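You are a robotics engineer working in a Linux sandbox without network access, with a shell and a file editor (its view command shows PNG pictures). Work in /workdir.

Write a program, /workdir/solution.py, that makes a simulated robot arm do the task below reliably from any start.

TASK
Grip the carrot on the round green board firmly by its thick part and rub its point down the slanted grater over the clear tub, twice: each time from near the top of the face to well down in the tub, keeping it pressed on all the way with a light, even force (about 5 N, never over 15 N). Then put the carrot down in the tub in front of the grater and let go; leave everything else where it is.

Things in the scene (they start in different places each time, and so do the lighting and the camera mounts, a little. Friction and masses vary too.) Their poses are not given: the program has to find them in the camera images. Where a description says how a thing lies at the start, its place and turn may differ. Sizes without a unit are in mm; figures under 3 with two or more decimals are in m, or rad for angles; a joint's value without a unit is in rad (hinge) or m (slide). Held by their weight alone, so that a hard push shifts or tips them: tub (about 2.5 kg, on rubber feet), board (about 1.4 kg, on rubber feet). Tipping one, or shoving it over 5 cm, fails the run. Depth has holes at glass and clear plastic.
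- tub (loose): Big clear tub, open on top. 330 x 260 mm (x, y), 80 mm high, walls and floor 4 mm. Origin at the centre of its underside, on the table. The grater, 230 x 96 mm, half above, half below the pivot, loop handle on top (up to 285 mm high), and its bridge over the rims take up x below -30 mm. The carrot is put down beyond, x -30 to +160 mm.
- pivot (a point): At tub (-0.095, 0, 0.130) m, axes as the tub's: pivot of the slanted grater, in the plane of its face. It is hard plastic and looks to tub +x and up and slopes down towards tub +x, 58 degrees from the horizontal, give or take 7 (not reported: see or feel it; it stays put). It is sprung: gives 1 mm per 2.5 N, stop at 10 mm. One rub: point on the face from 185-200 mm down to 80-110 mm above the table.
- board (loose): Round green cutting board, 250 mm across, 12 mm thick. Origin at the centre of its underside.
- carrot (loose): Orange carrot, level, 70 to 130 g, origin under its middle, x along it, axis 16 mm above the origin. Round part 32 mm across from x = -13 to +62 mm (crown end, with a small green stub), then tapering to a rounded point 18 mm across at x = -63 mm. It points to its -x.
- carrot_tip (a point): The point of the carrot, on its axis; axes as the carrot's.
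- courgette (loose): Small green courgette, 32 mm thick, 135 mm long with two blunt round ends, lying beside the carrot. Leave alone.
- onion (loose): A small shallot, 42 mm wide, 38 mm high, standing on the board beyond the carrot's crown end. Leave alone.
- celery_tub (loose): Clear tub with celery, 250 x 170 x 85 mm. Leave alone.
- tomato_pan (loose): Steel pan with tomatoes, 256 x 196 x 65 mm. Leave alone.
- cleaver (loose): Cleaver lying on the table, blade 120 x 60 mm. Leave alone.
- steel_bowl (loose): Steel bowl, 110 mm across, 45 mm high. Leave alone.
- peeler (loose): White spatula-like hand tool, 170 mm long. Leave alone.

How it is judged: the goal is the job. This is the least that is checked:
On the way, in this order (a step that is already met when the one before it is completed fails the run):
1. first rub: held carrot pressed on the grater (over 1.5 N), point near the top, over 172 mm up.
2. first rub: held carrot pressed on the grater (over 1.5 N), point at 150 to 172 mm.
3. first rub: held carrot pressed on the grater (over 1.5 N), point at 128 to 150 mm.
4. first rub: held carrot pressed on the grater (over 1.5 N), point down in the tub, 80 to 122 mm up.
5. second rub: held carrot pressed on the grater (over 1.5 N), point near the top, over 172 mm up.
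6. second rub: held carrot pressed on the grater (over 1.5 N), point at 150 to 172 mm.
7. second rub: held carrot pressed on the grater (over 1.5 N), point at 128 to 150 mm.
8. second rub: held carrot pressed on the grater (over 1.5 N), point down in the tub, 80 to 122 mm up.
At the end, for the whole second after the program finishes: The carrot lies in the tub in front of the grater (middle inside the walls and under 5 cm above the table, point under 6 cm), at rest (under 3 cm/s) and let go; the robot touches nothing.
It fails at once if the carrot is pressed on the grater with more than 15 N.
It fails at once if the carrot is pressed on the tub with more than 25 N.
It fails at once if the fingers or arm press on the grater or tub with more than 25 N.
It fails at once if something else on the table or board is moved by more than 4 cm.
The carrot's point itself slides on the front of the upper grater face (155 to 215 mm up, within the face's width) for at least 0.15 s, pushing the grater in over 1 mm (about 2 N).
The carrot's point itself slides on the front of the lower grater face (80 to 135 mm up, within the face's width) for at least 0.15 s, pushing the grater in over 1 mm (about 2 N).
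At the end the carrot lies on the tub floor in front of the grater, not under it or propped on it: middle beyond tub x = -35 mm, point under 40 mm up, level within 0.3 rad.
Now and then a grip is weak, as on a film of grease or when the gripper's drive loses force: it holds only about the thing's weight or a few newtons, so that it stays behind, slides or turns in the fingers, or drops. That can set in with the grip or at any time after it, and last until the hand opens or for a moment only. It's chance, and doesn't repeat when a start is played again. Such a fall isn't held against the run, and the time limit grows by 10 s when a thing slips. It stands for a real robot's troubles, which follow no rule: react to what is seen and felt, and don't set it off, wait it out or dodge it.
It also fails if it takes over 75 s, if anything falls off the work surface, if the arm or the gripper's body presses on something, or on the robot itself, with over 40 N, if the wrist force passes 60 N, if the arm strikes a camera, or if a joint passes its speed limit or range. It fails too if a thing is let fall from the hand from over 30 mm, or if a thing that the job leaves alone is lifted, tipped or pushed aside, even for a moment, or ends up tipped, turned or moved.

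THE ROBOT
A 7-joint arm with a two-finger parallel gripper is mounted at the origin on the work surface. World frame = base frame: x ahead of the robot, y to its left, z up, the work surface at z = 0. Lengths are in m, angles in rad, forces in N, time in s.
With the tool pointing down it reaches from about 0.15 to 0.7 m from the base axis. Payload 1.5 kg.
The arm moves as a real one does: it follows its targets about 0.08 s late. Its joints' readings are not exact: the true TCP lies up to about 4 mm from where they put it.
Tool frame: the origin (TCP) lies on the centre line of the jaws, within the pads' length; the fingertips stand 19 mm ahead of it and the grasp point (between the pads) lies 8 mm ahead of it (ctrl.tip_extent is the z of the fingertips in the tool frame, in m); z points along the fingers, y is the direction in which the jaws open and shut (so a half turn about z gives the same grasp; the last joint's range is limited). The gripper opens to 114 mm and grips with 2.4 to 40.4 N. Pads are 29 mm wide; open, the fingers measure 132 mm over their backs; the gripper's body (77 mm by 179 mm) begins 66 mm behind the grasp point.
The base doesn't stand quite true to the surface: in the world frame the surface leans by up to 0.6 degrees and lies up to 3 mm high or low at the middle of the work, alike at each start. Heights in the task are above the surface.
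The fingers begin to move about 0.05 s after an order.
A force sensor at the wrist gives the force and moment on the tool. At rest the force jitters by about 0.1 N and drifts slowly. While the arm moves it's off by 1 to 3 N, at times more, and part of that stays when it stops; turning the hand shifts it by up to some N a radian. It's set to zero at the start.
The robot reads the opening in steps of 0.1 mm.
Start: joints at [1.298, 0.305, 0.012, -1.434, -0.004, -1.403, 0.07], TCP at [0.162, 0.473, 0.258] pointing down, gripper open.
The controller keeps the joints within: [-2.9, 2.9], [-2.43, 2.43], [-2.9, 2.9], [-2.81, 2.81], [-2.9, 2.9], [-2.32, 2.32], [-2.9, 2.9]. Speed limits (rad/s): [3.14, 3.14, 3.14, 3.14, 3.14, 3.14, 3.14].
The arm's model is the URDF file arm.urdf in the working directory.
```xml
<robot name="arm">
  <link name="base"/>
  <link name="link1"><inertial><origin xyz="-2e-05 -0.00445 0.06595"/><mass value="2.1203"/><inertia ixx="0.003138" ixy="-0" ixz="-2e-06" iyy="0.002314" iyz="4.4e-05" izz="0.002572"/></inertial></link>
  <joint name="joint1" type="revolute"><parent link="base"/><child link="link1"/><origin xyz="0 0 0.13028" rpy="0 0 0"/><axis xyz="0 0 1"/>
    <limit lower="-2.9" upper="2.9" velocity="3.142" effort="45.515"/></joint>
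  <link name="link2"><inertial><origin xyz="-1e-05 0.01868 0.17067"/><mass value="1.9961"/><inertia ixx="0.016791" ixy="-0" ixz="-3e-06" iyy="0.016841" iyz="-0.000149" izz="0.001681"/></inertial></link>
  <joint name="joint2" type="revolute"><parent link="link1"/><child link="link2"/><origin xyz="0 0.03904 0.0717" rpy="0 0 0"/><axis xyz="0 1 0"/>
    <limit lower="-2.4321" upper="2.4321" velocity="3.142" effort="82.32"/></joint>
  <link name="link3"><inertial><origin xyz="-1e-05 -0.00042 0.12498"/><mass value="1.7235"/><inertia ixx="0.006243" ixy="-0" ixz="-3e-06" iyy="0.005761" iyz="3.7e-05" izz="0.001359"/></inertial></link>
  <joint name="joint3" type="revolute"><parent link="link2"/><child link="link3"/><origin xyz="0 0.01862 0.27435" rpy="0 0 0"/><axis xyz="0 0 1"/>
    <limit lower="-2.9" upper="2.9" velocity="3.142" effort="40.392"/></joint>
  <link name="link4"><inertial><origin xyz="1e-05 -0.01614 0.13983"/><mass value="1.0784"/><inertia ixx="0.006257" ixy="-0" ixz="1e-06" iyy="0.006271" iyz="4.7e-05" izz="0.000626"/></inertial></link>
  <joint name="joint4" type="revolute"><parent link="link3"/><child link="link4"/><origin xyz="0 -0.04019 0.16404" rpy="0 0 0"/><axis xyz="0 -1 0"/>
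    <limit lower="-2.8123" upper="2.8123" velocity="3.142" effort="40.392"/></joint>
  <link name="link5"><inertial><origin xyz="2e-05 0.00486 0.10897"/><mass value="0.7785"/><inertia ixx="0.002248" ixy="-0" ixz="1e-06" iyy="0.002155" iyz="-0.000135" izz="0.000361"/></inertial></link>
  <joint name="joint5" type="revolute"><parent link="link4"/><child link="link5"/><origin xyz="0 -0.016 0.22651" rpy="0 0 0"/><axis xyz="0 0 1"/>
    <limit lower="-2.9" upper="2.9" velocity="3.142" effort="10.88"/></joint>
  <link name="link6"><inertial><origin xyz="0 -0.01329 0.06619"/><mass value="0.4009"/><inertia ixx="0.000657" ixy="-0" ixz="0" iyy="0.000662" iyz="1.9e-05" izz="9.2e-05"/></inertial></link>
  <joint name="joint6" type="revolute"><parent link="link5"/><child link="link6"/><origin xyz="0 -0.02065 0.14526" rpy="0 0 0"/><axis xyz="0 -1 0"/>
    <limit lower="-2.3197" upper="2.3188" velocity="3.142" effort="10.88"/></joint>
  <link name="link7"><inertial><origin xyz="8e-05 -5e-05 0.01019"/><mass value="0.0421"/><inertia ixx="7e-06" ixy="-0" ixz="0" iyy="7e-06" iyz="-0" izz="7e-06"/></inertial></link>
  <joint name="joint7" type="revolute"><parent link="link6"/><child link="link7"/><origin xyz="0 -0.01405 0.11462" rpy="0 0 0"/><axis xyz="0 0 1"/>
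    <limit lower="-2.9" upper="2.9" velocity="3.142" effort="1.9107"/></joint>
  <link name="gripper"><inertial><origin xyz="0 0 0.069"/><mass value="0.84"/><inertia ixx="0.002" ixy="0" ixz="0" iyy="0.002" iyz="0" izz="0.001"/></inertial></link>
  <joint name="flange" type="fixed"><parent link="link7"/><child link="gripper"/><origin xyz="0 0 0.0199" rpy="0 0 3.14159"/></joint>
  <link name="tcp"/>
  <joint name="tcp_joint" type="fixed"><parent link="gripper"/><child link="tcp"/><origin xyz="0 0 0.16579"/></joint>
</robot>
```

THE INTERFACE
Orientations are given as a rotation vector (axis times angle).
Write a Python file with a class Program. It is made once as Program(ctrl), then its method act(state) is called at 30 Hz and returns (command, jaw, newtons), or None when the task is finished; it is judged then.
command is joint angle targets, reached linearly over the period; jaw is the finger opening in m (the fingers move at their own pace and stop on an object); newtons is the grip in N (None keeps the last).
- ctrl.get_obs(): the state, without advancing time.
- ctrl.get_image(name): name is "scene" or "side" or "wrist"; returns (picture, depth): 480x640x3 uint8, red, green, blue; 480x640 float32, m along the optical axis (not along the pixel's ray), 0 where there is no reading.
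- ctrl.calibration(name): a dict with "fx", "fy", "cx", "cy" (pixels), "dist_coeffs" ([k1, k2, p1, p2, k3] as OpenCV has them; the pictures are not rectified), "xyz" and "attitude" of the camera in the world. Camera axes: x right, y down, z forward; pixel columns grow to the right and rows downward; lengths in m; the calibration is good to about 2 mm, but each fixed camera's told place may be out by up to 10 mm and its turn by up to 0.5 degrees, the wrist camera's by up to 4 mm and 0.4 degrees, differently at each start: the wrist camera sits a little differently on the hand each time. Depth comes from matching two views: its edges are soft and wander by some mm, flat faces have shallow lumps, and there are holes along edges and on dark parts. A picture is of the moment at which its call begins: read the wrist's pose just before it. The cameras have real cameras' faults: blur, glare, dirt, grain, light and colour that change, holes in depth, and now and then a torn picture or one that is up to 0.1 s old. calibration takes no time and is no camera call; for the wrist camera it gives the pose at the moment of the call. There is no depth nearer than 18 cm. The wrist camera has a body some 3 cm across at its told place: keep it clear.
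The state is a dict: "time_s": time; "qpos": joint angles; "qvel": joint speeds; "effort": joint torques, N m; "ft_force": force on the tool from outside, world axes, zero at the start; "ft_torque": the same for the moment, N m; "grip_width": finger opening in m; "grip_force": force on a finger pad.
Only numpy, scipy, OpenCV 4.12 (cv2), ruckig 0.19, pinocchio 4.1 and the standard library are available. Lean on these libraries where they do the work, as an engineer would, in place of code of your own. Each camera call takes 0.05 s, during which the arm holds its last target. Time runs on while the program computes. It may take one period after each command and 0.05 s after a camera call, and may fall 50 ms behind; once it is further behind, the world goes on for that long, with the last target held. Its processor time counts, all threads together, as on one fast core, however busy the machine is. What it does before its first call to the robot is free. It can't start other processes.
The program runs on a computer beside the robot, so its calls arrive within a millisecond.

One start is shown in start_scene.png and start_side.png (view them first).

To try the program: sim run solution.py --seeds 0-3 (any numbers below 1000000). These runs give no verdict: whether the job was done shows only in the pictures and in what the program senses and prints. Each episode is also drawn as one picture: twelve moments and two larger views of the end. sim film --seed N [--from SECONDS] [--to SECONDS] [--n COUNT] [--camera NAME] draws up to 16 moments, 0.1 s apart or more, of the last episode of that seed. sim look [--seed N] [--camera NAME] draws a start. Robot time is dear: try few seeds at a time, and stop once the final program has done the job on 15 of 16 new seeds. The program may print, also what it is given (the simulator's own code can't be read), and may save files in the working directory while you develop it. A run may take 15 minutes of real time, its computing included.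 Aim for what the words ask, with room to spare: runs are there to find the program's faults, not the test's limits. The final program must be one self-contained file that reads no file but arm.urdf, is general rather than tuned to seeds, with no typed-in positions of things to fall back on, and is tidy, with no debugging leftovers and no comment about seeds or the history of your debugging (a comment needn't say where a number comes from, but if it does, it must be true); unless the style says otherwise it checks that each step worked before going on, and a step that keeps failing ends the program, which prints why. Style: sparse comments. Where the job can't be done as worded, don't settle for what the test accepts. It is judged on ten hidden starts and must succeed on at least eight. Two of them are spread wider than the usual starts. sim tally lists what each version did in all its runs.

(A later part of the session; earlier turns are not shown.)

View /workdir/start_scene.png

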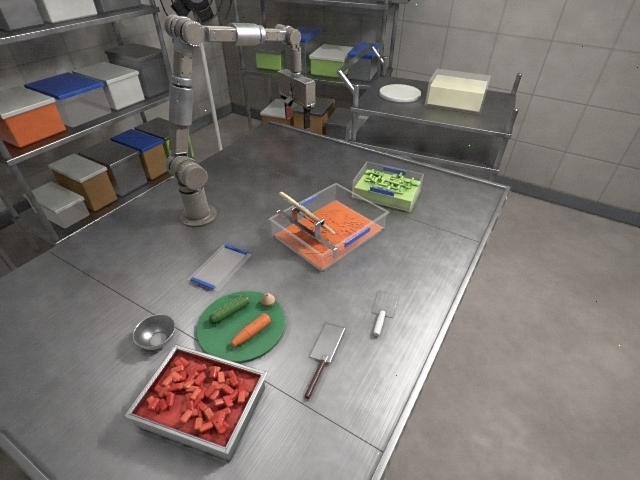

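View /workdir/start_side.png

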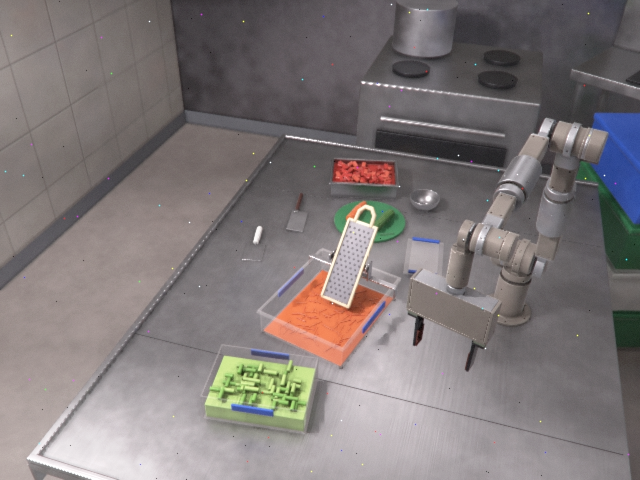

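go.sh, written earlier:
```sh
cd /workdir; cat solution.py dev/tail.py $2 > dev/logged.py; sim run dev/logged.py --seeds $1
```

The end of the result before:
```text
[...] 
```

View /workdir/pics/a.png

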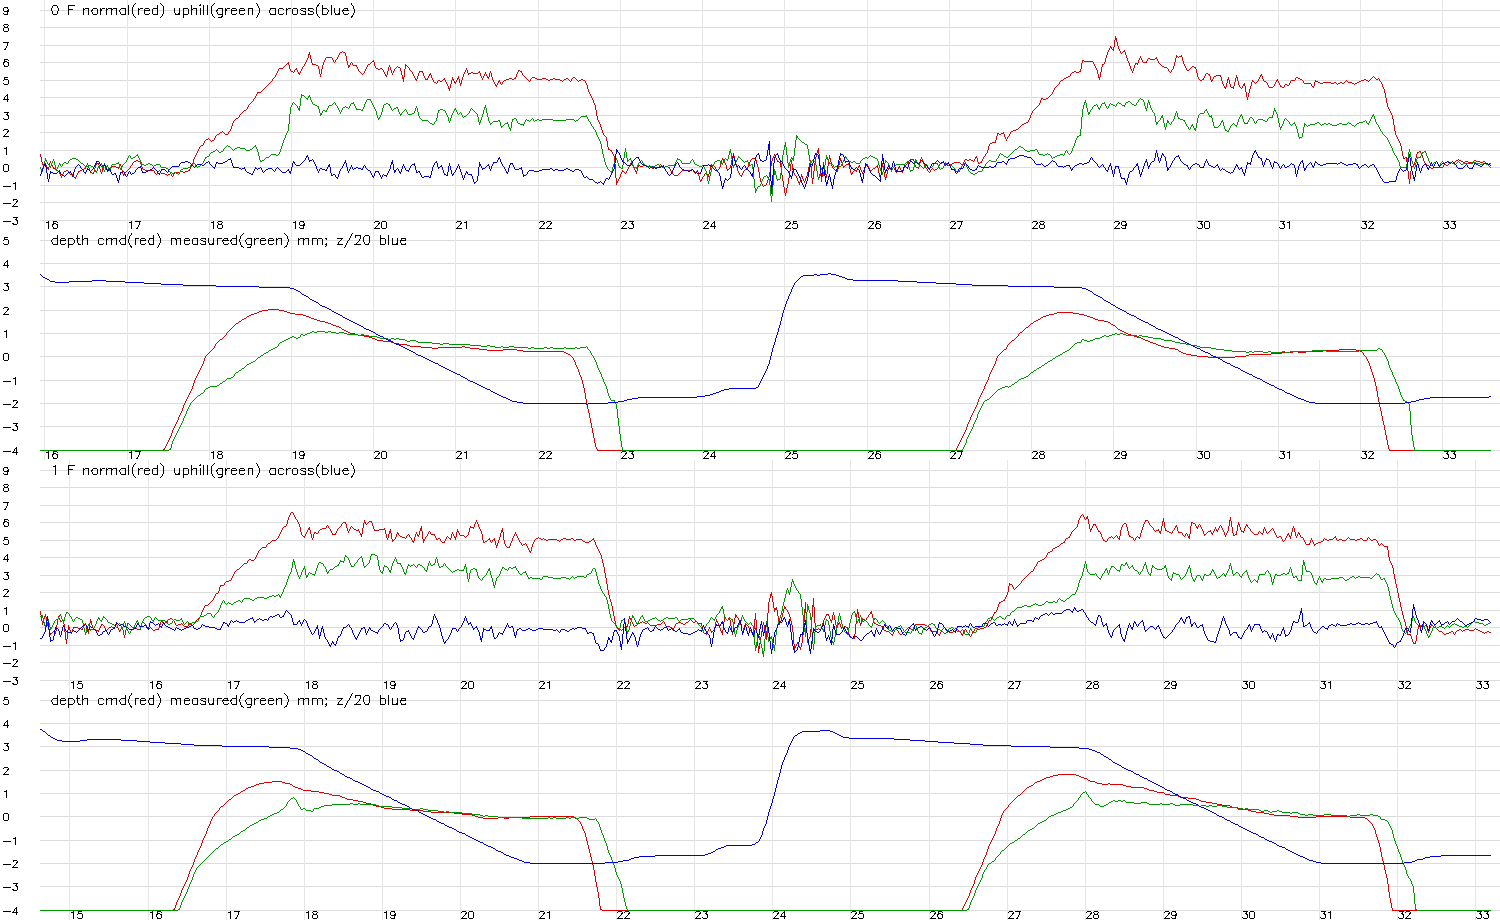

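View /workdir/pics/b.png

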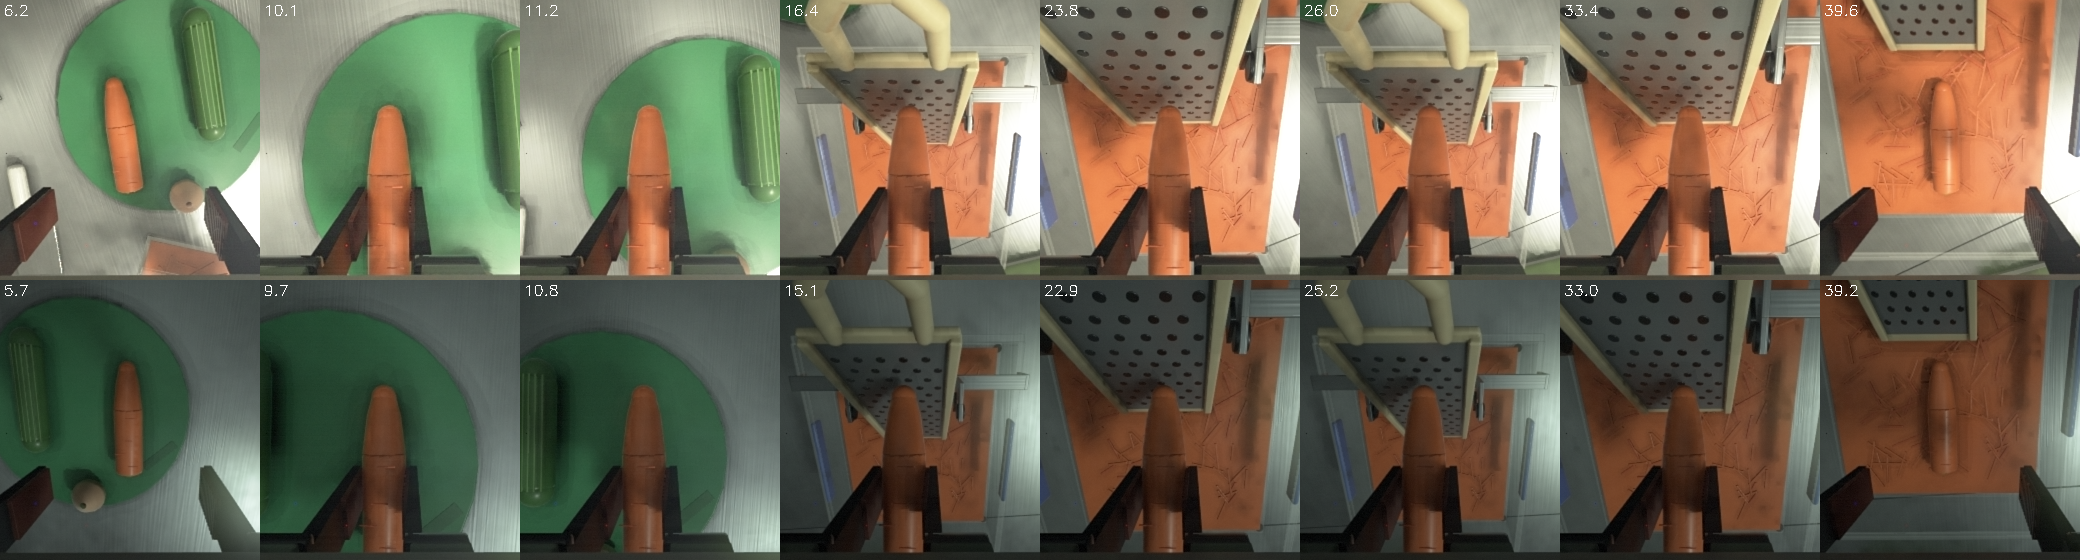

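```bash
cd /workdir; cat > dev/t1.py <<'E'
import sys;sys.path.insert(0,'.')
from u import *
from solution import *
arm=Arm()
out=[]
for n in sys.argv[1:]:
    d=pickle.load(open('data/r_%03d.pkl'%int(n),'rb'));L=d['log'];T=d['tub']
    zs=[m for m in d['marks'] if m[1]=='zero'];ts=[m for m in d['marks'] if m[1]=='touch']
    held=[i['held'] for i in d['img'] if i['held']][0];print(held)
    for z,t in zip(zs,ts):
        W=lambda a,b:np.mean([np.r_[s['ft_force'],s['ft_torque']] for s in L[a:b]],0)
        w0=W(z[0]-5,z[0]+1)
        for k in range(t[0]+15,t[0]+140,25):
            w=W(k,k+15)-w0;p,R=arm.fk(L[k+7]['qpos']);f=w[:3]@R;m=w[3:]@R
            r=held[0]+held[1]*.054-.009*T['normal']@R
            print(k,f,m,'resid mm',((m-np.cross(r,f))[1]/np.linalg.norm(f)*1e3).round(1), 'sensor z',((m-np.cross(r,f))[1]/f[0]).round(3))
    r=[]
    for i in d['img']:
        if i['held']:
            im=i['a'][1].astype('f4')[160:260,260:340];a=im[...,0]-im[...,1];b=a/(im[...,0]+im[...,1]+8)
            r.append(np.vstack([np.clip(a/a.max()*200+50,0,255),np.clip(b*500+60,0,255),(i['a'][2][160:260,260:340]>0)*255]))
    out.append(np.hstack(r))
cv2.imwrite('pics/a.png',cv2.resize(np.hstack(out),None,fx=2,fy=2,interpolation=0).astype('u1'))
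E
python3 dev/t1.py 0 1
```

View /workdir/pics/a.png

```text
(array([0.0108, 0.    , 0.006 ]), array([ 0.9664, -0.    ,  0.2571]))
541 [-3.9786 -0.1871 -2.5566] [ 0.0144 -0.6945  0.0044] resid mm -165.7 sensor z 0.197
566 [-4.3323 -0.139  -5.4736] [ 0.0228 -0.5916  0.0001] resid mm -126.2 sensor z 0.203
591 [-3.8314 -0.1481 -5.0743] [ 0.0029 -0.5298  0.0056] resid mm -126.2 sensor z 0.209
616 [-3.7143 -0.2592 -4.7891] [ 0.0057 -0.4882  0.0057] resid mm -122.5 sensor z 0.2
641 [-3.7009 -0.1812 -4.4001] [ 0.0135 -0.492   0.0013] resid mm -125.1 sensor z 0.194
827 [-3.9869  0.1103 -2.5169] [ 0.0055 -0.6584 -0.0013] resid mm -158.0 sensor z 0.187
852 [-4.5247 -0.2122 -5.7565] [ 0.0165 -0.5759 -0.0032] resid mm -120.3 sensor z 0.195
877 [-4.1019  0.2073 -4.648 ] [-0.0013 -0.4909 -0.0007] resid mm -117.2 sensor z 0.177
902 [-3.3692  0.2811 -4.3148] [-0.0014 -0.4383  0.0024] resid mm -121.8 sensor z 0.198
927 [-3.5402  0.1907 -4.1207] [-0.0077 -0.4627  0.0022] resid mm -124.0 sensor z 0.19
(array([ 0.0108, -0.    ,  0.006 ]), array([0.9664, 0.    , 0.2571]))
508 [-3.3853  0.58   -3.9895] [-0.1492 -0.4449  0.0514] resid mm -122.7 sensor z 0.191
533 [-3.2215 -0.4409 -5.8482] [ 0.0491 -0.3504 -0.019 ] resid mm -102.7 sensor z 0.213
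558 [-2.9195 -0.1689 -5.5717] [-0.0024 -0.349   0.0015] resid mm -107.0 sensor z 0.231
583 [-3.2044 -0.0712 -5.3746] [-0.0012 -0.3338 -0.0014] resid mm -101.8 sensor z 0.199
608 [-2.8728 -0.1396 -4.9927] [ 0.0001 -0.3487 -0.0021] resid mm -109.9 sensor z 0.22
809 [-3.4823  0.8765 -3.8144] [-0.1656 -0.4895  0.0557] resid mm -129.0 sensor z 0.194
834 [-3.0788 -0.1556 -5.558 ] [ 0.0095 -0.3667 -0.0045] resid mm -108.0 sensor z 0.223
859 [-3.4267  0.0405 -5.2901] [ 0.015  -0.3655 -0.0079] resid mm -104.3 sensor z 0.192
884 [-3.4301 -0.243  -5.2223] [ 0.0168 -0.3514 -0.0061] resid mm -102.1 sensor z 0.186
909 [-2.9552  0.0179 -4.9173] [ 0.0042 -0.3528 -0.0024] resid mm -109.8 sensor z 0.213
```

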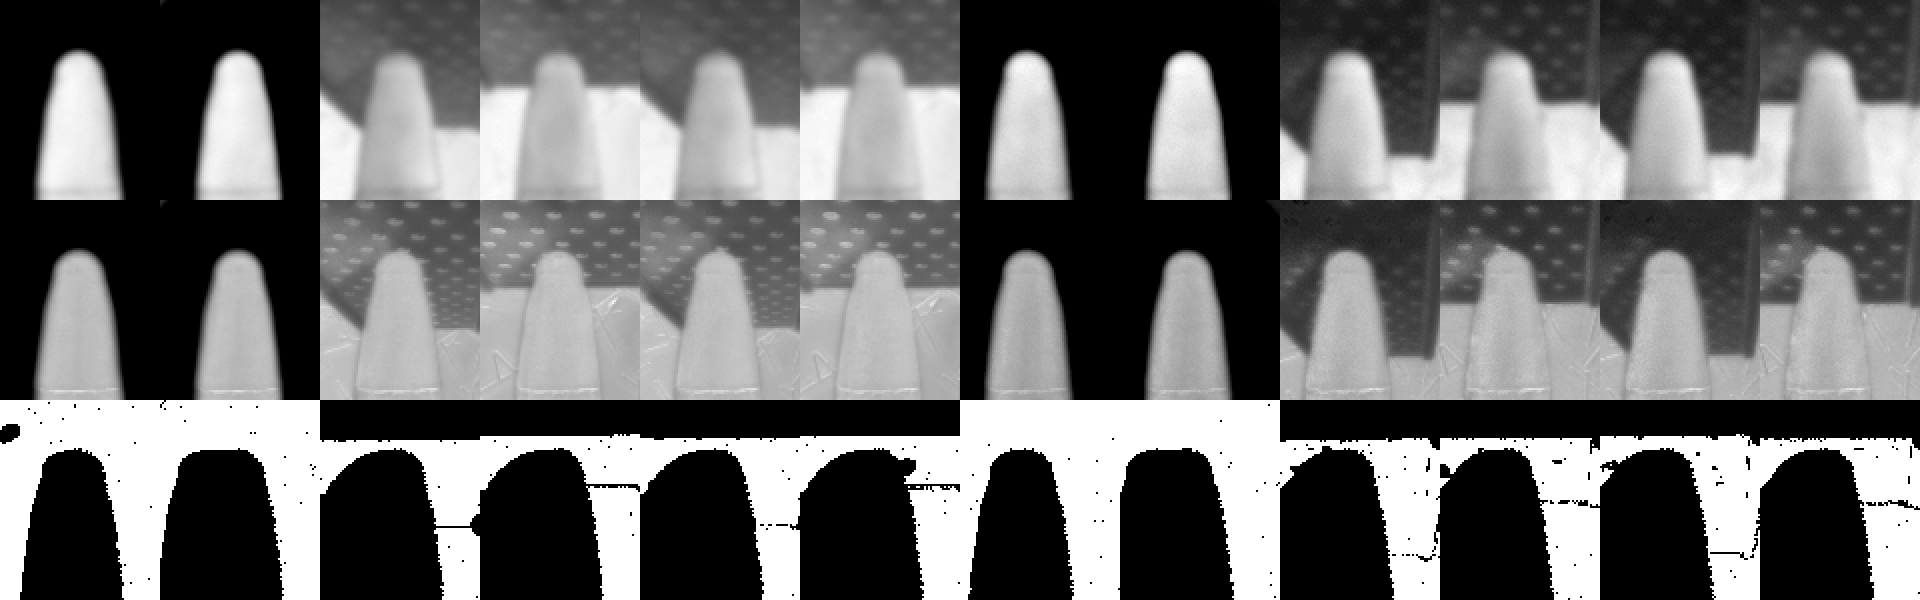

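```bash
cd /workdir; python3 - <<'E'
s=open('solution.py').read()
head=s[:s.index('class Program:')]
head=head.replace('''RUB_TOP, RUB_BOTTOM, RUB_FORCE, RUB_SPEED = 0.194, 0.094, 5.0, 0.04
CARRY_HEIGHT = 0.16
''','''RUB_TOP, RUB_BOTTOM, RUB_FORCE, RUB_SPEED = 0.194, 0.094, 5.0, 0.045
SPRING = 2500.0
CARRY_HEIGHT = 0.15
MAX_GRIPS = 6
''')
head=head.replace('''        self.origin = np.asarray(cal["xyz"])
        u, v = np.meshgrid((np.arange(640) - cal["cx"]) / cal["fx"], (np.arange(480) - cal["cy"]) / cal["fy"])
        self.rays = np.dstack([u, v, np.ones_like(u)]) @ pin.exp3(np.asarray(cal["attitude"])).T
        self.xyz = self.origin + self.rays * depth[..., None]
''','''        u, v = np.meshgrid((np.arange(640) - cal["cx"]) / cal["fx"], (np.arange(480) - cal["cy"]) / cal["fy"])
        self.xyz = np.dstack([u * depth, v * depth, depth]) @ pin.exp3(np.asarray(cal["attitude"])).T + cal["xyz"]
''').replace('''        self.redness = (r - g) / (r + g)
''','')
head=head.replace('''    def holds(self, point):
        return np.all(np.abs(self.local(point)[:2]) < TUB_HALF)
''','''    def holds(self, point):
        return np.all(np.abs(self.local(point)[:2]) < TUB_HALF)

    def has_in_front(self, carrot):
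        x, _, z = self.local(carrot.middle)
        return self.holds(carrot.middle) and x > -0.015 and z < 0.03 and abs(carrot.ahead[2]) < 0.15
''')
head=head.replace('''def find_carrot(view, tolerance):
    """The best-fitting orange thing of a carrot's size, or None."""
    found = []
    for points in clusters(view.points(0.017, 0.12, view.orange), 0.005)[:6]:
''','''def find_carrot(view, tolerance, near=None):
    """The best-fitting orange thing of a carrot's size, or None."""
    raised = view.points(0.017, 0.12, view.orange)
    if near is not None:
        raised = raised[np.linalg.norm(raised - near, axis=1) < 0.15]
    found = []
    for points in clusters(raised, 0.005)[:6]:
''')
head+='''def tip_error(cal, rgb, depth, carrot):
    """How far the held carrot's outline ends beyond the place where its point should be."""
    stations = TIP + np.arange(-0.0245, 0.025, 0.001)
    side = unit(np.cross(UP, carrot.ahead))
    probes = carrot.middle + np.array([np.outer(stations, carrot.ahead) + y * side
                                       for y in np.linspace(-0.004, 0.004, 7)])
    x, y, z = np.moveaxis((probes - cal["xyz"]) @ pin.exp3(np.asarray(cal["attitude"])), 2, 0)
    u = np.clip(np.rint(cal["fx"] * x / z + cal["cx"]), 0, 639).astype(int)
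    v = np.clip(np.rint(cal["fy"] * y / z + cal["cy"]), 0, 479).astype(int)
    r, g, _ = np.moveaxis(cv2.medianBlur(rgb, 3)[v, u].astype(float), 2, 0)
    level = np.median((r - g)[:, 8:20])
    # The carrot is too near to give depth, unlike the orange gratings behind it.
    on_carrot = (r - g > 0.6 * level) & (r > 1.15 * g) & (depth[v, u] < z + 0.01)
    return 0.001 * np.median(on_carrot.sum(1)) - 0.025


class Program:
    def __init__(self, ctrl):
        self.ctrl = ctrl
        self.arm = Arm()
        self.state = self.q = self.pose = None
        self.jaw, self.grip = JAW_OPEN, FIRM
        self.tub = self.obstacles = self.board = None
        self.held = None        # the carrot in the hand's frame
        self.held_width = None
        self.first_touch = None  # where the face was first felt with this grip
        self.last_held_at = None
        self.rubs = 0
        self.job = self.run()

    def act(self, state):
        self.state = state
        if self.q is None:
            self.q = np.array(state["qpos"])
            self.pose = self.arm.pose(self.q)
        if self.held and not self.hand_empty():
            self.last_held_at = self.pose[:3]
        try:
            next(self.job)
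        except StopIteration:
            return None
        except Failure as why:
            print(f"Stopped after {self.rubs} of 2 rubs: {why}")
            return None
        return self.q, self.jaw, self.grip

    def run(self):
        guess = yield from self.survey()
        for grips in range(MAX_GRIPS + 1):
            carrot, view = yield from self.locate(guess)
            if self.rubs == 2 and self.tub.has_in_front(carrot):
                print("Done: rubbed twice, and the carrot lies in the tub.")
                return
            if grips == MAX_GRIPS:
                raise Failure(f"the job is not done after {MAX_GRIPS} grips")
            lifted_clear = False
            try:
                grasp = yield from self.reach_for(carrot, view)
                yield from self.lift(carrot)
                lifted_clear = True
                while self.rubs < 2 and self.fit_for_rubbing():
                    yield from self.rub()
                guess = yield from self.put_down(self.resting_pose(), 0.015)
            except Retry as why:
                print(f"{self.state['time_s']:.1f} s: {why}; letting go and looking again.")
                guess = yield from self.put_down(self.resting_pose() if lifted_clear else grasp, 0.09)

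    # Motion

    def wait(self, seconds):
        for _ in range(round(seconds / DT)):
            yield

    def settled_force(self, seconds=0.2):
        readings = []
        for _ in range(round(seconds / DT)):
            yield
            readings.append(self.state["ft_force"])
        return np.mean(readings, axis=0)

    def step_to(self, pose):
        q = self.arm.ik(pose, self.q)
        if q is None:
            raise Failure("the hand's target is out of reach")
        self.pose, self.q = pose, q
        yield

    def move(self, offset, speed=0.15):
        for pose in sample_path([self.pose, shifted(self.pose, offset)], speed, blend=0.3):
            yield from self.step_to(pose)

    def move_until_stopped(self, goal, speed, zero, newtons):
        """Go straight towards a pose; True if a force against the motion stopped it."""
        forward = unit(goal[:3] - self.pose[:3])
        for pose in sample_path([self.pose, goal], speed, blend=0.3):
            if (zero - self.state["ft_force"]) @ forward > newtons:
                yield from self.step_to(np.r_[self.arm.fk(self.state["qpos"])[0], self.pose[3:]])
                return True
            yield from self.step_to(pose)
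        return False

    def routes(self, start, goal):
        """Ways between two poses: straight, lifted, round the grater on the robot's side, and over it."""
        z = self.tub.origin[2] + CARRY_HEIGHT
        rise, fall = (at_height(pose, max(z, pose[2])) for pose in (start, goal))
        if np.linalg.norm((goal - start)[:2]) < 0.12:
            yield []
        yield [rise, fall]
        side = np.sign(self.tub.local(np.zeros(3))[1])
        order = 1 if self.tub.local(start[:3])[0] < self.tub.local(goal[:3])[0] else -1
        for out, back, front in ((0.20, -0.25, 0.03), (0.22, -0.33, 0.06), (0.25, -0.42, 0.10)):
            corners = [self.tub.world(x, side * out, CARRY_HEIGHT) for x in (back, front)][::order]
            vias = [np.r_[corner, start[3:] + share * (goal[3:] - start[3:])]
                    for corner, share in zip(corners, (0.3, 0.8))]
            yield [rise, *vias, fall]
        yield [at_height(start, 0.36), at_height(goal, 0.36)]

    def carrot_at(self, pose):
        axes = hand_axes(pose)
        return Carrot(pose[:3] + axes @ self.held.middle, axes @ self.held.ahead)

    def room(self, pose):
        gap = clearance(pose, self.obstacles, max(self.jaw, self.state["grip_width"]))
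        return min(gap, surface_distance(self.carrot_at(pose), self.obstacles).min()) if self.held else gap

    def travel(self, goal):
        at_ends = 0.7 * min(self.room(self.pose), self.room(goal))
        for margin, speed in ((0.025, 0.35), (0.012, 0.2)):
            for vias in self.routes(self.pose, goal):
                path = sample_path([self.pose, *vias, goal], speed)
                if all(self.room(pose) >= min(margin, at_ends) for pose in path[::2]):
                    joints = self.arm.follow(path, self.q)
                    if joints is not None:
                        for self.pose, self.q in zip(path, joints):
                            yield
                        return
        raise Failure("there is no clear way to the next place")

    def first_usable(self, poses, margin, what):
        for pose in poses:
            if self.room(pose) > margin and self.arm.ik(pose) is not None:
                return pose
        raise Failure(f"{what} is out of reach")

    # Seeing

    def picture(self, camera):
        return (self.ctrl.calibration(camera), *self.ctrl.get_image(camera))

    def survey(self):
        """Place the tub and the board; returns a first guess at the carrot."""
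        guess = yield from self.retried(self.look_from_afar, "the board and the grater were not found")
        self.obstacles = self.tub.outline()
        side = np.sign(self.tub.local(np.zeros(3))[1])
        yield from self.travel(self.first_usable(
            (hand_pose(self.tub.world(-0.01, side * out, 0.25), self.tub.yaw, -0.2, -side * 3 * out)
             for out in (0, 0.04, 0.08, 0.12)), 0.03, "the grater"))
        yield from self.wait(0.3)
        self.tub = yield from self.retried(self.look_at_grater, "the grater's face could not be measured")
        self.obstacles = self.tub.outline()
        return guess

    def retried(self, look, complaint):
        for _ in range(4):
            found = look()
            if found is not None:
                return found
            yield from self.wait(0.15)
        raise Failure(complaint)

    def look_from_afar(self):
        views = [View(*self.picture(camera)) for camera in ("scene", "side")]
        floors = clusters(np.vstack([v.points(-0.02, 0.02, v.orange) for v in views]), 0.01)
        boards = clusters(np.vstack([v.points(-0.01, 0.025, v.green) for v in views]), 0.01)
        if not floors or not boards:
            return None
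        tall = np.vstack([v.points(0.11, 0.23) for v in views])
        tall = tall[np.linalg.norm((tall - floors[0].mean(0))[:, :2], axis=1) < 0.28]
        graters = clusters(tall[cKDTree(self.arm.skeleton(self.q)).query(tall)[0] > 0.11], 0.01)
        if not graters or len(graters[0]) < 100:
            return None
        self.tub = Tub(views[1], graters[0], 0.007)
        self.board = boards[0].mean(0)
        if abs(self.tub.slope - FACE_SLOPE) > 0.3:
            return None
        return (find_carrot(views[0], 0.004, self.board) or find_carrot(views[1], 0.004, self.board)
                or Carrot(self.board, -self.tub.axes[:, 0]))

    def look_at_grater(self):
        view = View(*self.picture("wrist"))
        near = view.points(0.055, 0.22)
        near = near[(np.abs((near - self.tub.pivot) @ self.tub.normal) < 0.04)
                    & (np.abs(self.tub.local(near)[:, 1]) < 0.1)]
        if len(near) < 1000:
            return None
        tub = Tub(view, near, 0.003)
        return tub if abs(tub.slope - FACE_SLOPE) < 0.18 and 0.06 < tub.width < 0.115 else None

    def viewpoint(self, carrot):
        """A clear, reachable pose from which the wrist camera sees a lying carrot, or None."""
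        for z, turn, back in itertools.product((0.13, 0.2, 0.34), (0, 0.8, -0.8, np.pi, 1.6, -1.6), (0.03, -0.01, 0.1)):
            yaw = heading(carrot.ahead) + turn
            pose = hand_pose(carrot.middle + rot(2, yaw) @ [-back, -0.015, 0], yaw)
            pose = at_height(pose, self.tub.origin[2] + z)
            if self.room(pose) > 0.025 and self.arm.ik(pose) is not None:
                return pose
        return None

    def likely_places(self, guess):
        usual = -self.tub.axes[:, 0]
        in_tub = Carrot(self.tub.world(0.05, 0, 0), usual)
        if guess:
            yield Carrot(guess.middle, np.copysign(1, guess.ahead @ usual) * guess.ahead)
        elif self.tub.local(self.last_held_at)[0] > PIVOT[0] and self.tub.holds(self.last_held_at):
            yield in_tub
        for camera in ("scene", "side"):
            seen = find_carrot(View(*self.picture(camera)), 0.004)
            if seen:
                yield Carrot(seen.middle, np.copysign(1, seen.ahead @ usual) * seen.ahead)
        if self.last_held_at is not None:
            yield Carrot(self.last_held_at, usual)
        yield in_tub
        yield Carrot(self.board, usual)

    def look_down_at(self, place):
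        """The carrot once it lies still, as the wrist camera sees it from above a place."""
        pose = self.viewpoint(place)
        if pose is None:
            return None
        yield from self.travel(pose)
        yield from self.wait(0.25)
        last, misses = None, 0
        for _ in range(12):
            view = View(*self.picture("wrist"))
            carrot = find_carrot(view, 0.002)
            if carrot and last and np.linalg.norm(carrot.middle - last.middle) < 0.002:
                return carrot, view
            last, misses = carrot, misses + (carrot is None)
            if misses == 3:
                break
            yield from self.wait(0.1)
        return None

    def locate(self, guess):
        self.jaw = JAW_OPEN
        for place in self.likely_places(guess):
            found = yield from self.look_down_at(place)
            if found:
                carrot = found[0]
                if np.linalg.norm((carrot.middle - place.middle)[:2]) > 0.06 or carrot.ahead @ place.ahead < 0.8:
                    found = (yield from self.look_down_at(carrot)) or found
                return found
        raise Failure("the carrot was not found within reach")

    # Gripping

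    def plan_grasp(self, carrot, view):
        """The grasp of the thick part that is best for rubbing among those with room round them."""
        seen = view.points(view.above_table(carrot.middle) - 0.007, 0.3)
        seen = seen[np.linalg.norm(seen - carrot.middle, axis=1) < 0.15]
        seen = thinned(seen[surface_distance(carrot, seen) > 0.007], 1500)
        if len(seen):
            seen = seen[cKDTree(seen).query(seen, 4)[0][:, 3] < 0.006]
        obstacles = np.vstack([self.obstacles, seen])
        obstacles = obstacles[np.linalg.norm((obstacles - carrot.middle)[:, :2], axis=1) < 0.28]
        rise = np.arcsin(carrot.ahead[2])
        for margin, jaw in ((0.010, 0.06), (0.005, 0.048), (0.001, 0.042)):
            for sense, roll, back, pitch in itertools.product(
                    (1, -1), (0, 0.25, -0.25, 0.45, -0.45), (0.012, 0.028, 0.044), (0.26, 0.0, 0.5, -0.3)):
                # Raised just enough for the lowest corner of the fingertips to clear the ground.
                dip = (0.011 * np.cos(pitch) + 0.0145 * abs(np.sin(pitch))) * np.cos(roll)
                dip += (jaw / 2 + 0.005) * abs(np.sin(roll))
                pose = hand_pose(carrot.middle - back * carrot.ahead + max(0, dip - 0.012) * UP,
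                                 heading(sense * carrot.ahead), sense * (pitch + rise), roll)
                if dip < 0.023 and clearance(pose, obstacles, jaw, swept=True) > margin:
                    above = shifted(pose, -0.07 * hand_axes(pose)[:, 2])
                    if self.arm.ik(pose) is not None and self.arm.ik(above) is not None:
                        return pose, jaw
        raise Failure("there is no room to grip the carrot")

    def reach_for(self, carrot, view):
        grasp, self.jaw = self.plan_grasp(carrot, view)
        fingers = hand_axes(grasp)[:, 2]
        yield from self.travel(shifted(grasp, -0.07 * fingers))
        yield from self.move(0.035 * fingers)
        zero = yield from self.settled_force()
        if (yield from self.move_until_stopped(grasp, 0.045, zero, 6)):
            yield from self.move(-0.003 * fingers)
        yield from self.wait(0.15)
        return self.pose

    def lift(self, carrot):
        if surface_distance(carrot, self.pose[None, :3])[0] > -0.003:
            raise Retry("the fingers were stopped short of the carrot")
        self.jaw, self.grip = 0.0, FIRM
        for _ in range(40):
            yield
            if self.state["grip_force"] > 0.9 * FIRM:
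                break
        yield from self.wait(0.15)
        axes = hand_axes(self.pose)
        self.held = Carrot((carrot.middle - self.pose[:3]) @ axes * [1, 0, 1], unit(carrot.ahead @ axes * [1, 0, 1]))
        self.held_width, self.first_touch = self.state["grip_width"], None
        self.last_held_at = self.pose[:3]
        if abs(self.held_width - 2 * RADIUS) > 0.004:
            raise Retry("the jaws did not close on the thick part")
        self.feel_grip()
        ends = self.tub.local(carrot.middle + np.outer([CROWN, TIP], carrot.ahead))
        if self.tub.holds(carrot.middle) and PIVOT[0] < ends[:, 0].min() < -0.015:
            yield from self.move(self.tub.axes @ [-0.01 - ends[:, 0].min(), 0, 0.002], speed=0.05)
        yield from self.move(0.03 * UP, speed=0.1)
        yield from self.wait(0.1)
        yield from self.check_grip()

    def hand_empty(self):
        return self.state["grip_width"] < JAW_EMPTY

    def fit_for_rubbing(self):
        return self.held.ahead[0] > 0 and self.held.ahead[2] > -0.1 and self.held.middle @ self.held.ahead < 0.036

    def feel_grip(self):
        if abs(self.state["grip_width"] - self.held_width) > 0.0015:
            raise Retry("the carrot is slipping out or gone")
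        if self.state["grip_force"] < 0.5 * FIRM:
            raise Retry("the grip is weak")

    def check_grip(self):
        self.feel_grip()
        if not self.fit_for_rubbing():
            return
        for _ in range(3):
            carrot = self.carrot_at(self.arm.pose(self.state["qpos"]))
            error = tip_error(*self.picture("wrist"), carrot)
            if abs(error) < 0.0045:
                return
            yield
        raise Retry(f"the carrot's point has moved {error * 1000:.0f} mm in the hand")

    # Rubbing

    def rub_pose(self, height, roll):
        """The hand pose in which the carrot's point just meets the face at a height above the table."""
        tub = self.tub
        pose = hand_pose(tub.pivot, tub.yaw + np.pi, -0.1, roll)
        axes = hand_axes(pose)
        ahead = axes @ self.held.ahead
        point = tub.pivot + TIP_RADIUS * (tub.normal + ahead)
        point += tub.uphill * (height - tub.local(point)[2]) / tub.uphill[2]
        return np.r_[point - TIP * ahead - axes @ self.held.middle, pose[3:]]

    def rub(self):
        normal = self.tub.normal
        start = self.first_usable((shifted(self.rub_pose(RUB_TOP, roll), 0.03 * normal)
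                                   for roll in (0, 0.2, -0.2, 0.35, -0.35)), 0.01, "the top of the grater")
        top, bottom = (self.rub_pose(height, start[5]) for height in (RUB_TOP, RUB_BOTTOM))
        yield from self.travel(start)
        self.feel_grip()
        yield from self.move((0.014 if self.first_touch is None else 0.007 - self.first_touch) * normal - 0.03 * normal)
        yield from self.wait(0.1)
        yield from self.check_grip()
        zero = yield from self.settled_force()
        try:
            if not (yield from self.move_until_stopped(shifted(top, -0.012 * normal), 0.012, zero, 2.0)):
                raise Retry("the carrot's point did not meet the grater")
            yield from self.press_along(top, bottom, zero)
            self.rubs += 1
        except Retry:
            yield from self.move(0.035 * normal)
            raise
        yield from self.move(0.02 * normal, speed=0.06)
        yield from self.check_grip()

    def press_along(self, top, bottom, zero):
        """Press and slide, keeping the target RUB_FORCE / SPRING inside the face as it is felt."""
        normal = self.tub.normal
        settling = round(0.8 / DT)
        surface, force = (top - self.pose)[:3] @ normal - 2.0 / SPRING, 2.0
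        for tick, pose in enumerate([top] * settling + list(sample_path([top, bottom], RUB_SPEED)) + [bottom] * 6):
            reading = (self.state["ft_force"] - zero) @ normal
            depth = (top[:3] - self.arm.fk(self.state["qpos"])[0]) @ normal
            force += 0.3 * (reading - force)
            surface += 0.2 * (depth - reading / SPRING - surface)
            self.feel_grip()
            if force > 10:
                raise Retry("the carrot pressed too hard")
            if tick >= settling:
                if self.first_touch is None:
                    self.first_touch = surface
                if force < 2.5 or abs(surface - self.first_touch) > 0.003:
                    raise Retry("the carrot gave way in the fingers")
            yield from self.step_to(shifted(pose, -(surface + RUB_FORCE / SPRING) * normal))

    # Putting down

    def resting_pose(self):
        """The hand pose that lays the carrot in front of the grater, pointing at it."""
        x, _, z = self.held.ahead

        def laid(roll, along, across):
            pose = hand_pose(self.tub.world(along, across, TUB_FLOOR + RADIUS),
                             self.tub.yaw + np.pi * (x > 0), np.arctan(z / x), roll)
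            return shifted(pose, -hand_axes(pose) @ self.held.middle)

        options = itertools.starmap(laid, itertools.product(
            (0, 0.12, -0.12, 0.25, -0.25), (0.06, 0.05, 0.075), (0, 0.015, -0.015)))
        return self.first_usable((pose for pose in options if self.arm.ik(shifted(pose, 0.09 * UP)) is not None),
                                 0.008, "the tub's floor")

    def put_down(self, rest, doubt):
        """Lower the carrot, feeling for the ground over the last stretch; returns where it lies, if known."""
        on_the_spot = np.linalg.norm((self.pose - rest)[:2]) < 0.005
        if self.held and not self.hand_empty() and not (on_the_spot and self.pose[2] < rest[2] + 0.002):
            if not on_the_spot:
                yield from self.travel(shifted(rest, 0.09 * UP))
            yield from self.move(min(0, rest[2] + doubt - self.pose[2]) * UP)
            zero = yield from self.settled_force()
            lowest = shifted(rest, -0.008 * UP)
            if not self.hand_empty():
                yield from self.move_until_stopped(lowest, 0.03, zero, 3.5)
                if self.pose[2] > rest[2] + 0.006 and not self.hand_empty():
                    # It touched early, so it hangs askew: let it swing level in the fingers.
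                    self.grip = LOOSE
                    yield from self.wait(0.2)
                    yield from self.move_until_stopped(lowest, 0.03, zero, 9)
        lies = None
        if self.pose[2] < rest[2] + 0.035 and (on_the_spot or not self.hand_empty()):
            lies = Carrot(self.pose[:3], hand_axes(self.pose)[:, 0])
        self.held = None
        self.jaw = float(np.clip(2 * RADIUS + 2 * clearance(self.pose, self.obstacles, 2 * RADIUS), 0.042, 0.052))
        for _ in range(45):
            yield
            if self.state["grip_width"] > self.jaw - 0.003:
                break
        else:
            raise Failure("the jaws did not open")
        if self.pose[2] < rest[2] + 0.06:
            yield from self.wait(0.15)
            yield from self.move(-0.07 * hand_axes(self.pose)[:, 2])
        return lies
'''
head=head.replace('''TUB_HALF, TUB_RIM''','''FACE_SLOPE = np.radians(58)
TUB_HALF, TUB_RIM''',1)
open('solution.py','w').write(head)
E
cat > dev/tail.py <<'E'

import pickle, os
_P = Program
_te, _fc = tip_error, fit_carrot
NOTES = []
def tip_error(*a):
    e = _te(*a); NOTES.append('tip%+.0f' % (e * 1e3)); return e
def fit_carrot(p):
    c, m = _fc(p); NOTES.append('fit%.1f' % (m * 1e3)); return c, m
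class Program(_P):
    def __init__(s, ctrl):
        super().__init__(ctrl); s.d = {'log': [], 'img': [], 'rubs': []}
    def picture(s, cam):
        a = super().picture(cam)
        s.d['img'].append(dict(cam=cam, a=a, t=s.state['time_s'], q=s.state['qpos'], held=s.held and tuple(s.held), pose=s.pose))
        return a
    def press_along(s, top, bottom, zero):
        i = len(s.d['log']); n = s.tub.normal
        try: yield from super().press_along(top, bottom, zero)
        finally:
            L = s.d['log'][i + 24:]; s.d['rubs'].append((i, len(s.d['log']), zero, top))
            if len(L) > 8:
                F = np.array([(l['ft_force'] - zero) @ n for l in L]); D = np.array([(top[:3] - s.arm.fk(l['qpos'])[0]) @ n for l in L]) * 1e3 - F / 2.5
                F = np.convolve(F, np.ones(3) / 3, 'valid')
                print('rub t=%.1f F %.1f/%.1f/%.1f surf %.1f->%.1f' % (L[0]['time_s'], F.min(), F.mean(), F.max(), D[:6].mean(), D[-6:].mean()))
    def inject(s, where, r): return r
    def act(s, st):
        g = s.job; names = []
        while g is not None and hasattr(g, 'gi_code'): names.append(g.gi_code.co_name); g = g.gi_yieldfrom
        w = '/'.join(names[1:])
        s.d['log'].append(dict(st, cmd=s.q, pose=s.pose, where=w, jaw=s.jaw))
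        try: r = super().act(st)
        except Exception:
            import traceback; print(traceback.format_exc()); r = None
        if r is None:
            s.d['tub'] = s.tub and dict(vars(s.tub))
            n = 'data/r_%03d.pkl' % len([f for f in os.listdir('data') if f[:2] == 'r_'])
            f = open(n, 'wb'); print(' '.join(NOTES))
            print(n, s.tub and (s.tub.origin.round(3), np.degrees([s.tub.yaw, s.tub.slope]).round(1), s.board.round(2))); pickle.dump(s.d, f)
            return None
        return s.inject(w, r)
E
sh dev/go.sh 2-5
```

```text
seed 2: stopped at 75.00 s: out of time (75.0 s)
  peaks (forces smoothed over 0.04 s; joint_speed as a share of its limit): {'wrist_N': 10.98, 'joint_speed': 0.51}
  printed:
    10.2 s: the carrot's point has moved -7 mm in the hand; letting go and looking again.
    23.0 s: the carrot's point has moved -5 mm in the hand; letting go and looking again.
    rub t=38.0 F 2.4/2.7/2.8 surf -6.8->-6.7
    38.9 s: the carrot gave way in the fingers; letting go and looking again.
    62.1 s: the carrot gave way in the fingers; letting go and looking again.
seed 3: ran (34.93 s)
  peaks (forces smoothed over 0.04 s; joint_speed as a share of its limit): {'wrist_N': 5.45, 'joint_speed': 0.48}
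  printed:
    rub t=16.8 F 2.6/4.7/5.8 surf 1.1->1.0
    rub t=24.5 F 3.1/4.7/5.6 surf 0.9->1.1
    Done: rubbed twice, and the carrot lies in the tub.
    fit1.4 fit0.6 fit0.6 tip-4 tip-4 tip-3 tip-4 tip-4 fit0.6 fit0.6
    data/r_004.pkl (array([ 0.582,  0.164, -0.003]), array([76.5, 52.6]), array([ 0.49, -0.19,  0.01]))
seed 4: ran (19.17 s, 0.09 s of it while the program computed)
  peaks (forces smoothed over 0.04 s; joint_speed as a share of its limit): {'wrist_N': 6.51, 'joint_speed': 0.54}
  printed:
    Stopped after 0 of 2 rubs: there is no clear way to the next place
    fit2.0 fit0.6 fit0.6 fit0.6 fit3.3 fit0.6
    data/r_002.pkl (array([ 0.65 ,  0.264, -0.007]), array([63.7, 59.4]), array([ 0.61, -0.14,  0.01]))
seed 5: ran (35.21 s, 0.06 s of it while the program computed)
  peaks (forces smoothed over 0.04 s; joint_speed as a share of its limit): {'wrist_N': 6.11, 'joint_speed': 0.53}
  printed:
    rub t=16.7 F 3.4/4.8/6.4 surf 7.6->8.1
    rub t=24.7 F 2.9/4.8/6.6 surf 7.8->8.1
    Done: rubbed twice, and the carrot lies in the tub.
    fit1.7 fit0.6 fit0.6 tip-3 tip-4 tip-4 tip-5 tip-4 tip-4 fit0.6 fit0.6
    data/r_003.pkl (array([ 0.639,  0.148, -0.005]), array([68.8, 51.9]), array([ 0.52, -0.26,  0.01]))
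seed 2 drawn, picture: /workdir/pics/film_11_2.png
seed 3 drawn, picture: /workdir/pics/film_11_3.png
seed 4 drawn, picture: /workdir/pics/film_11_4.png
seed 5 drawn, picture: /workdir/pics/film_11_5.png
4 run
```

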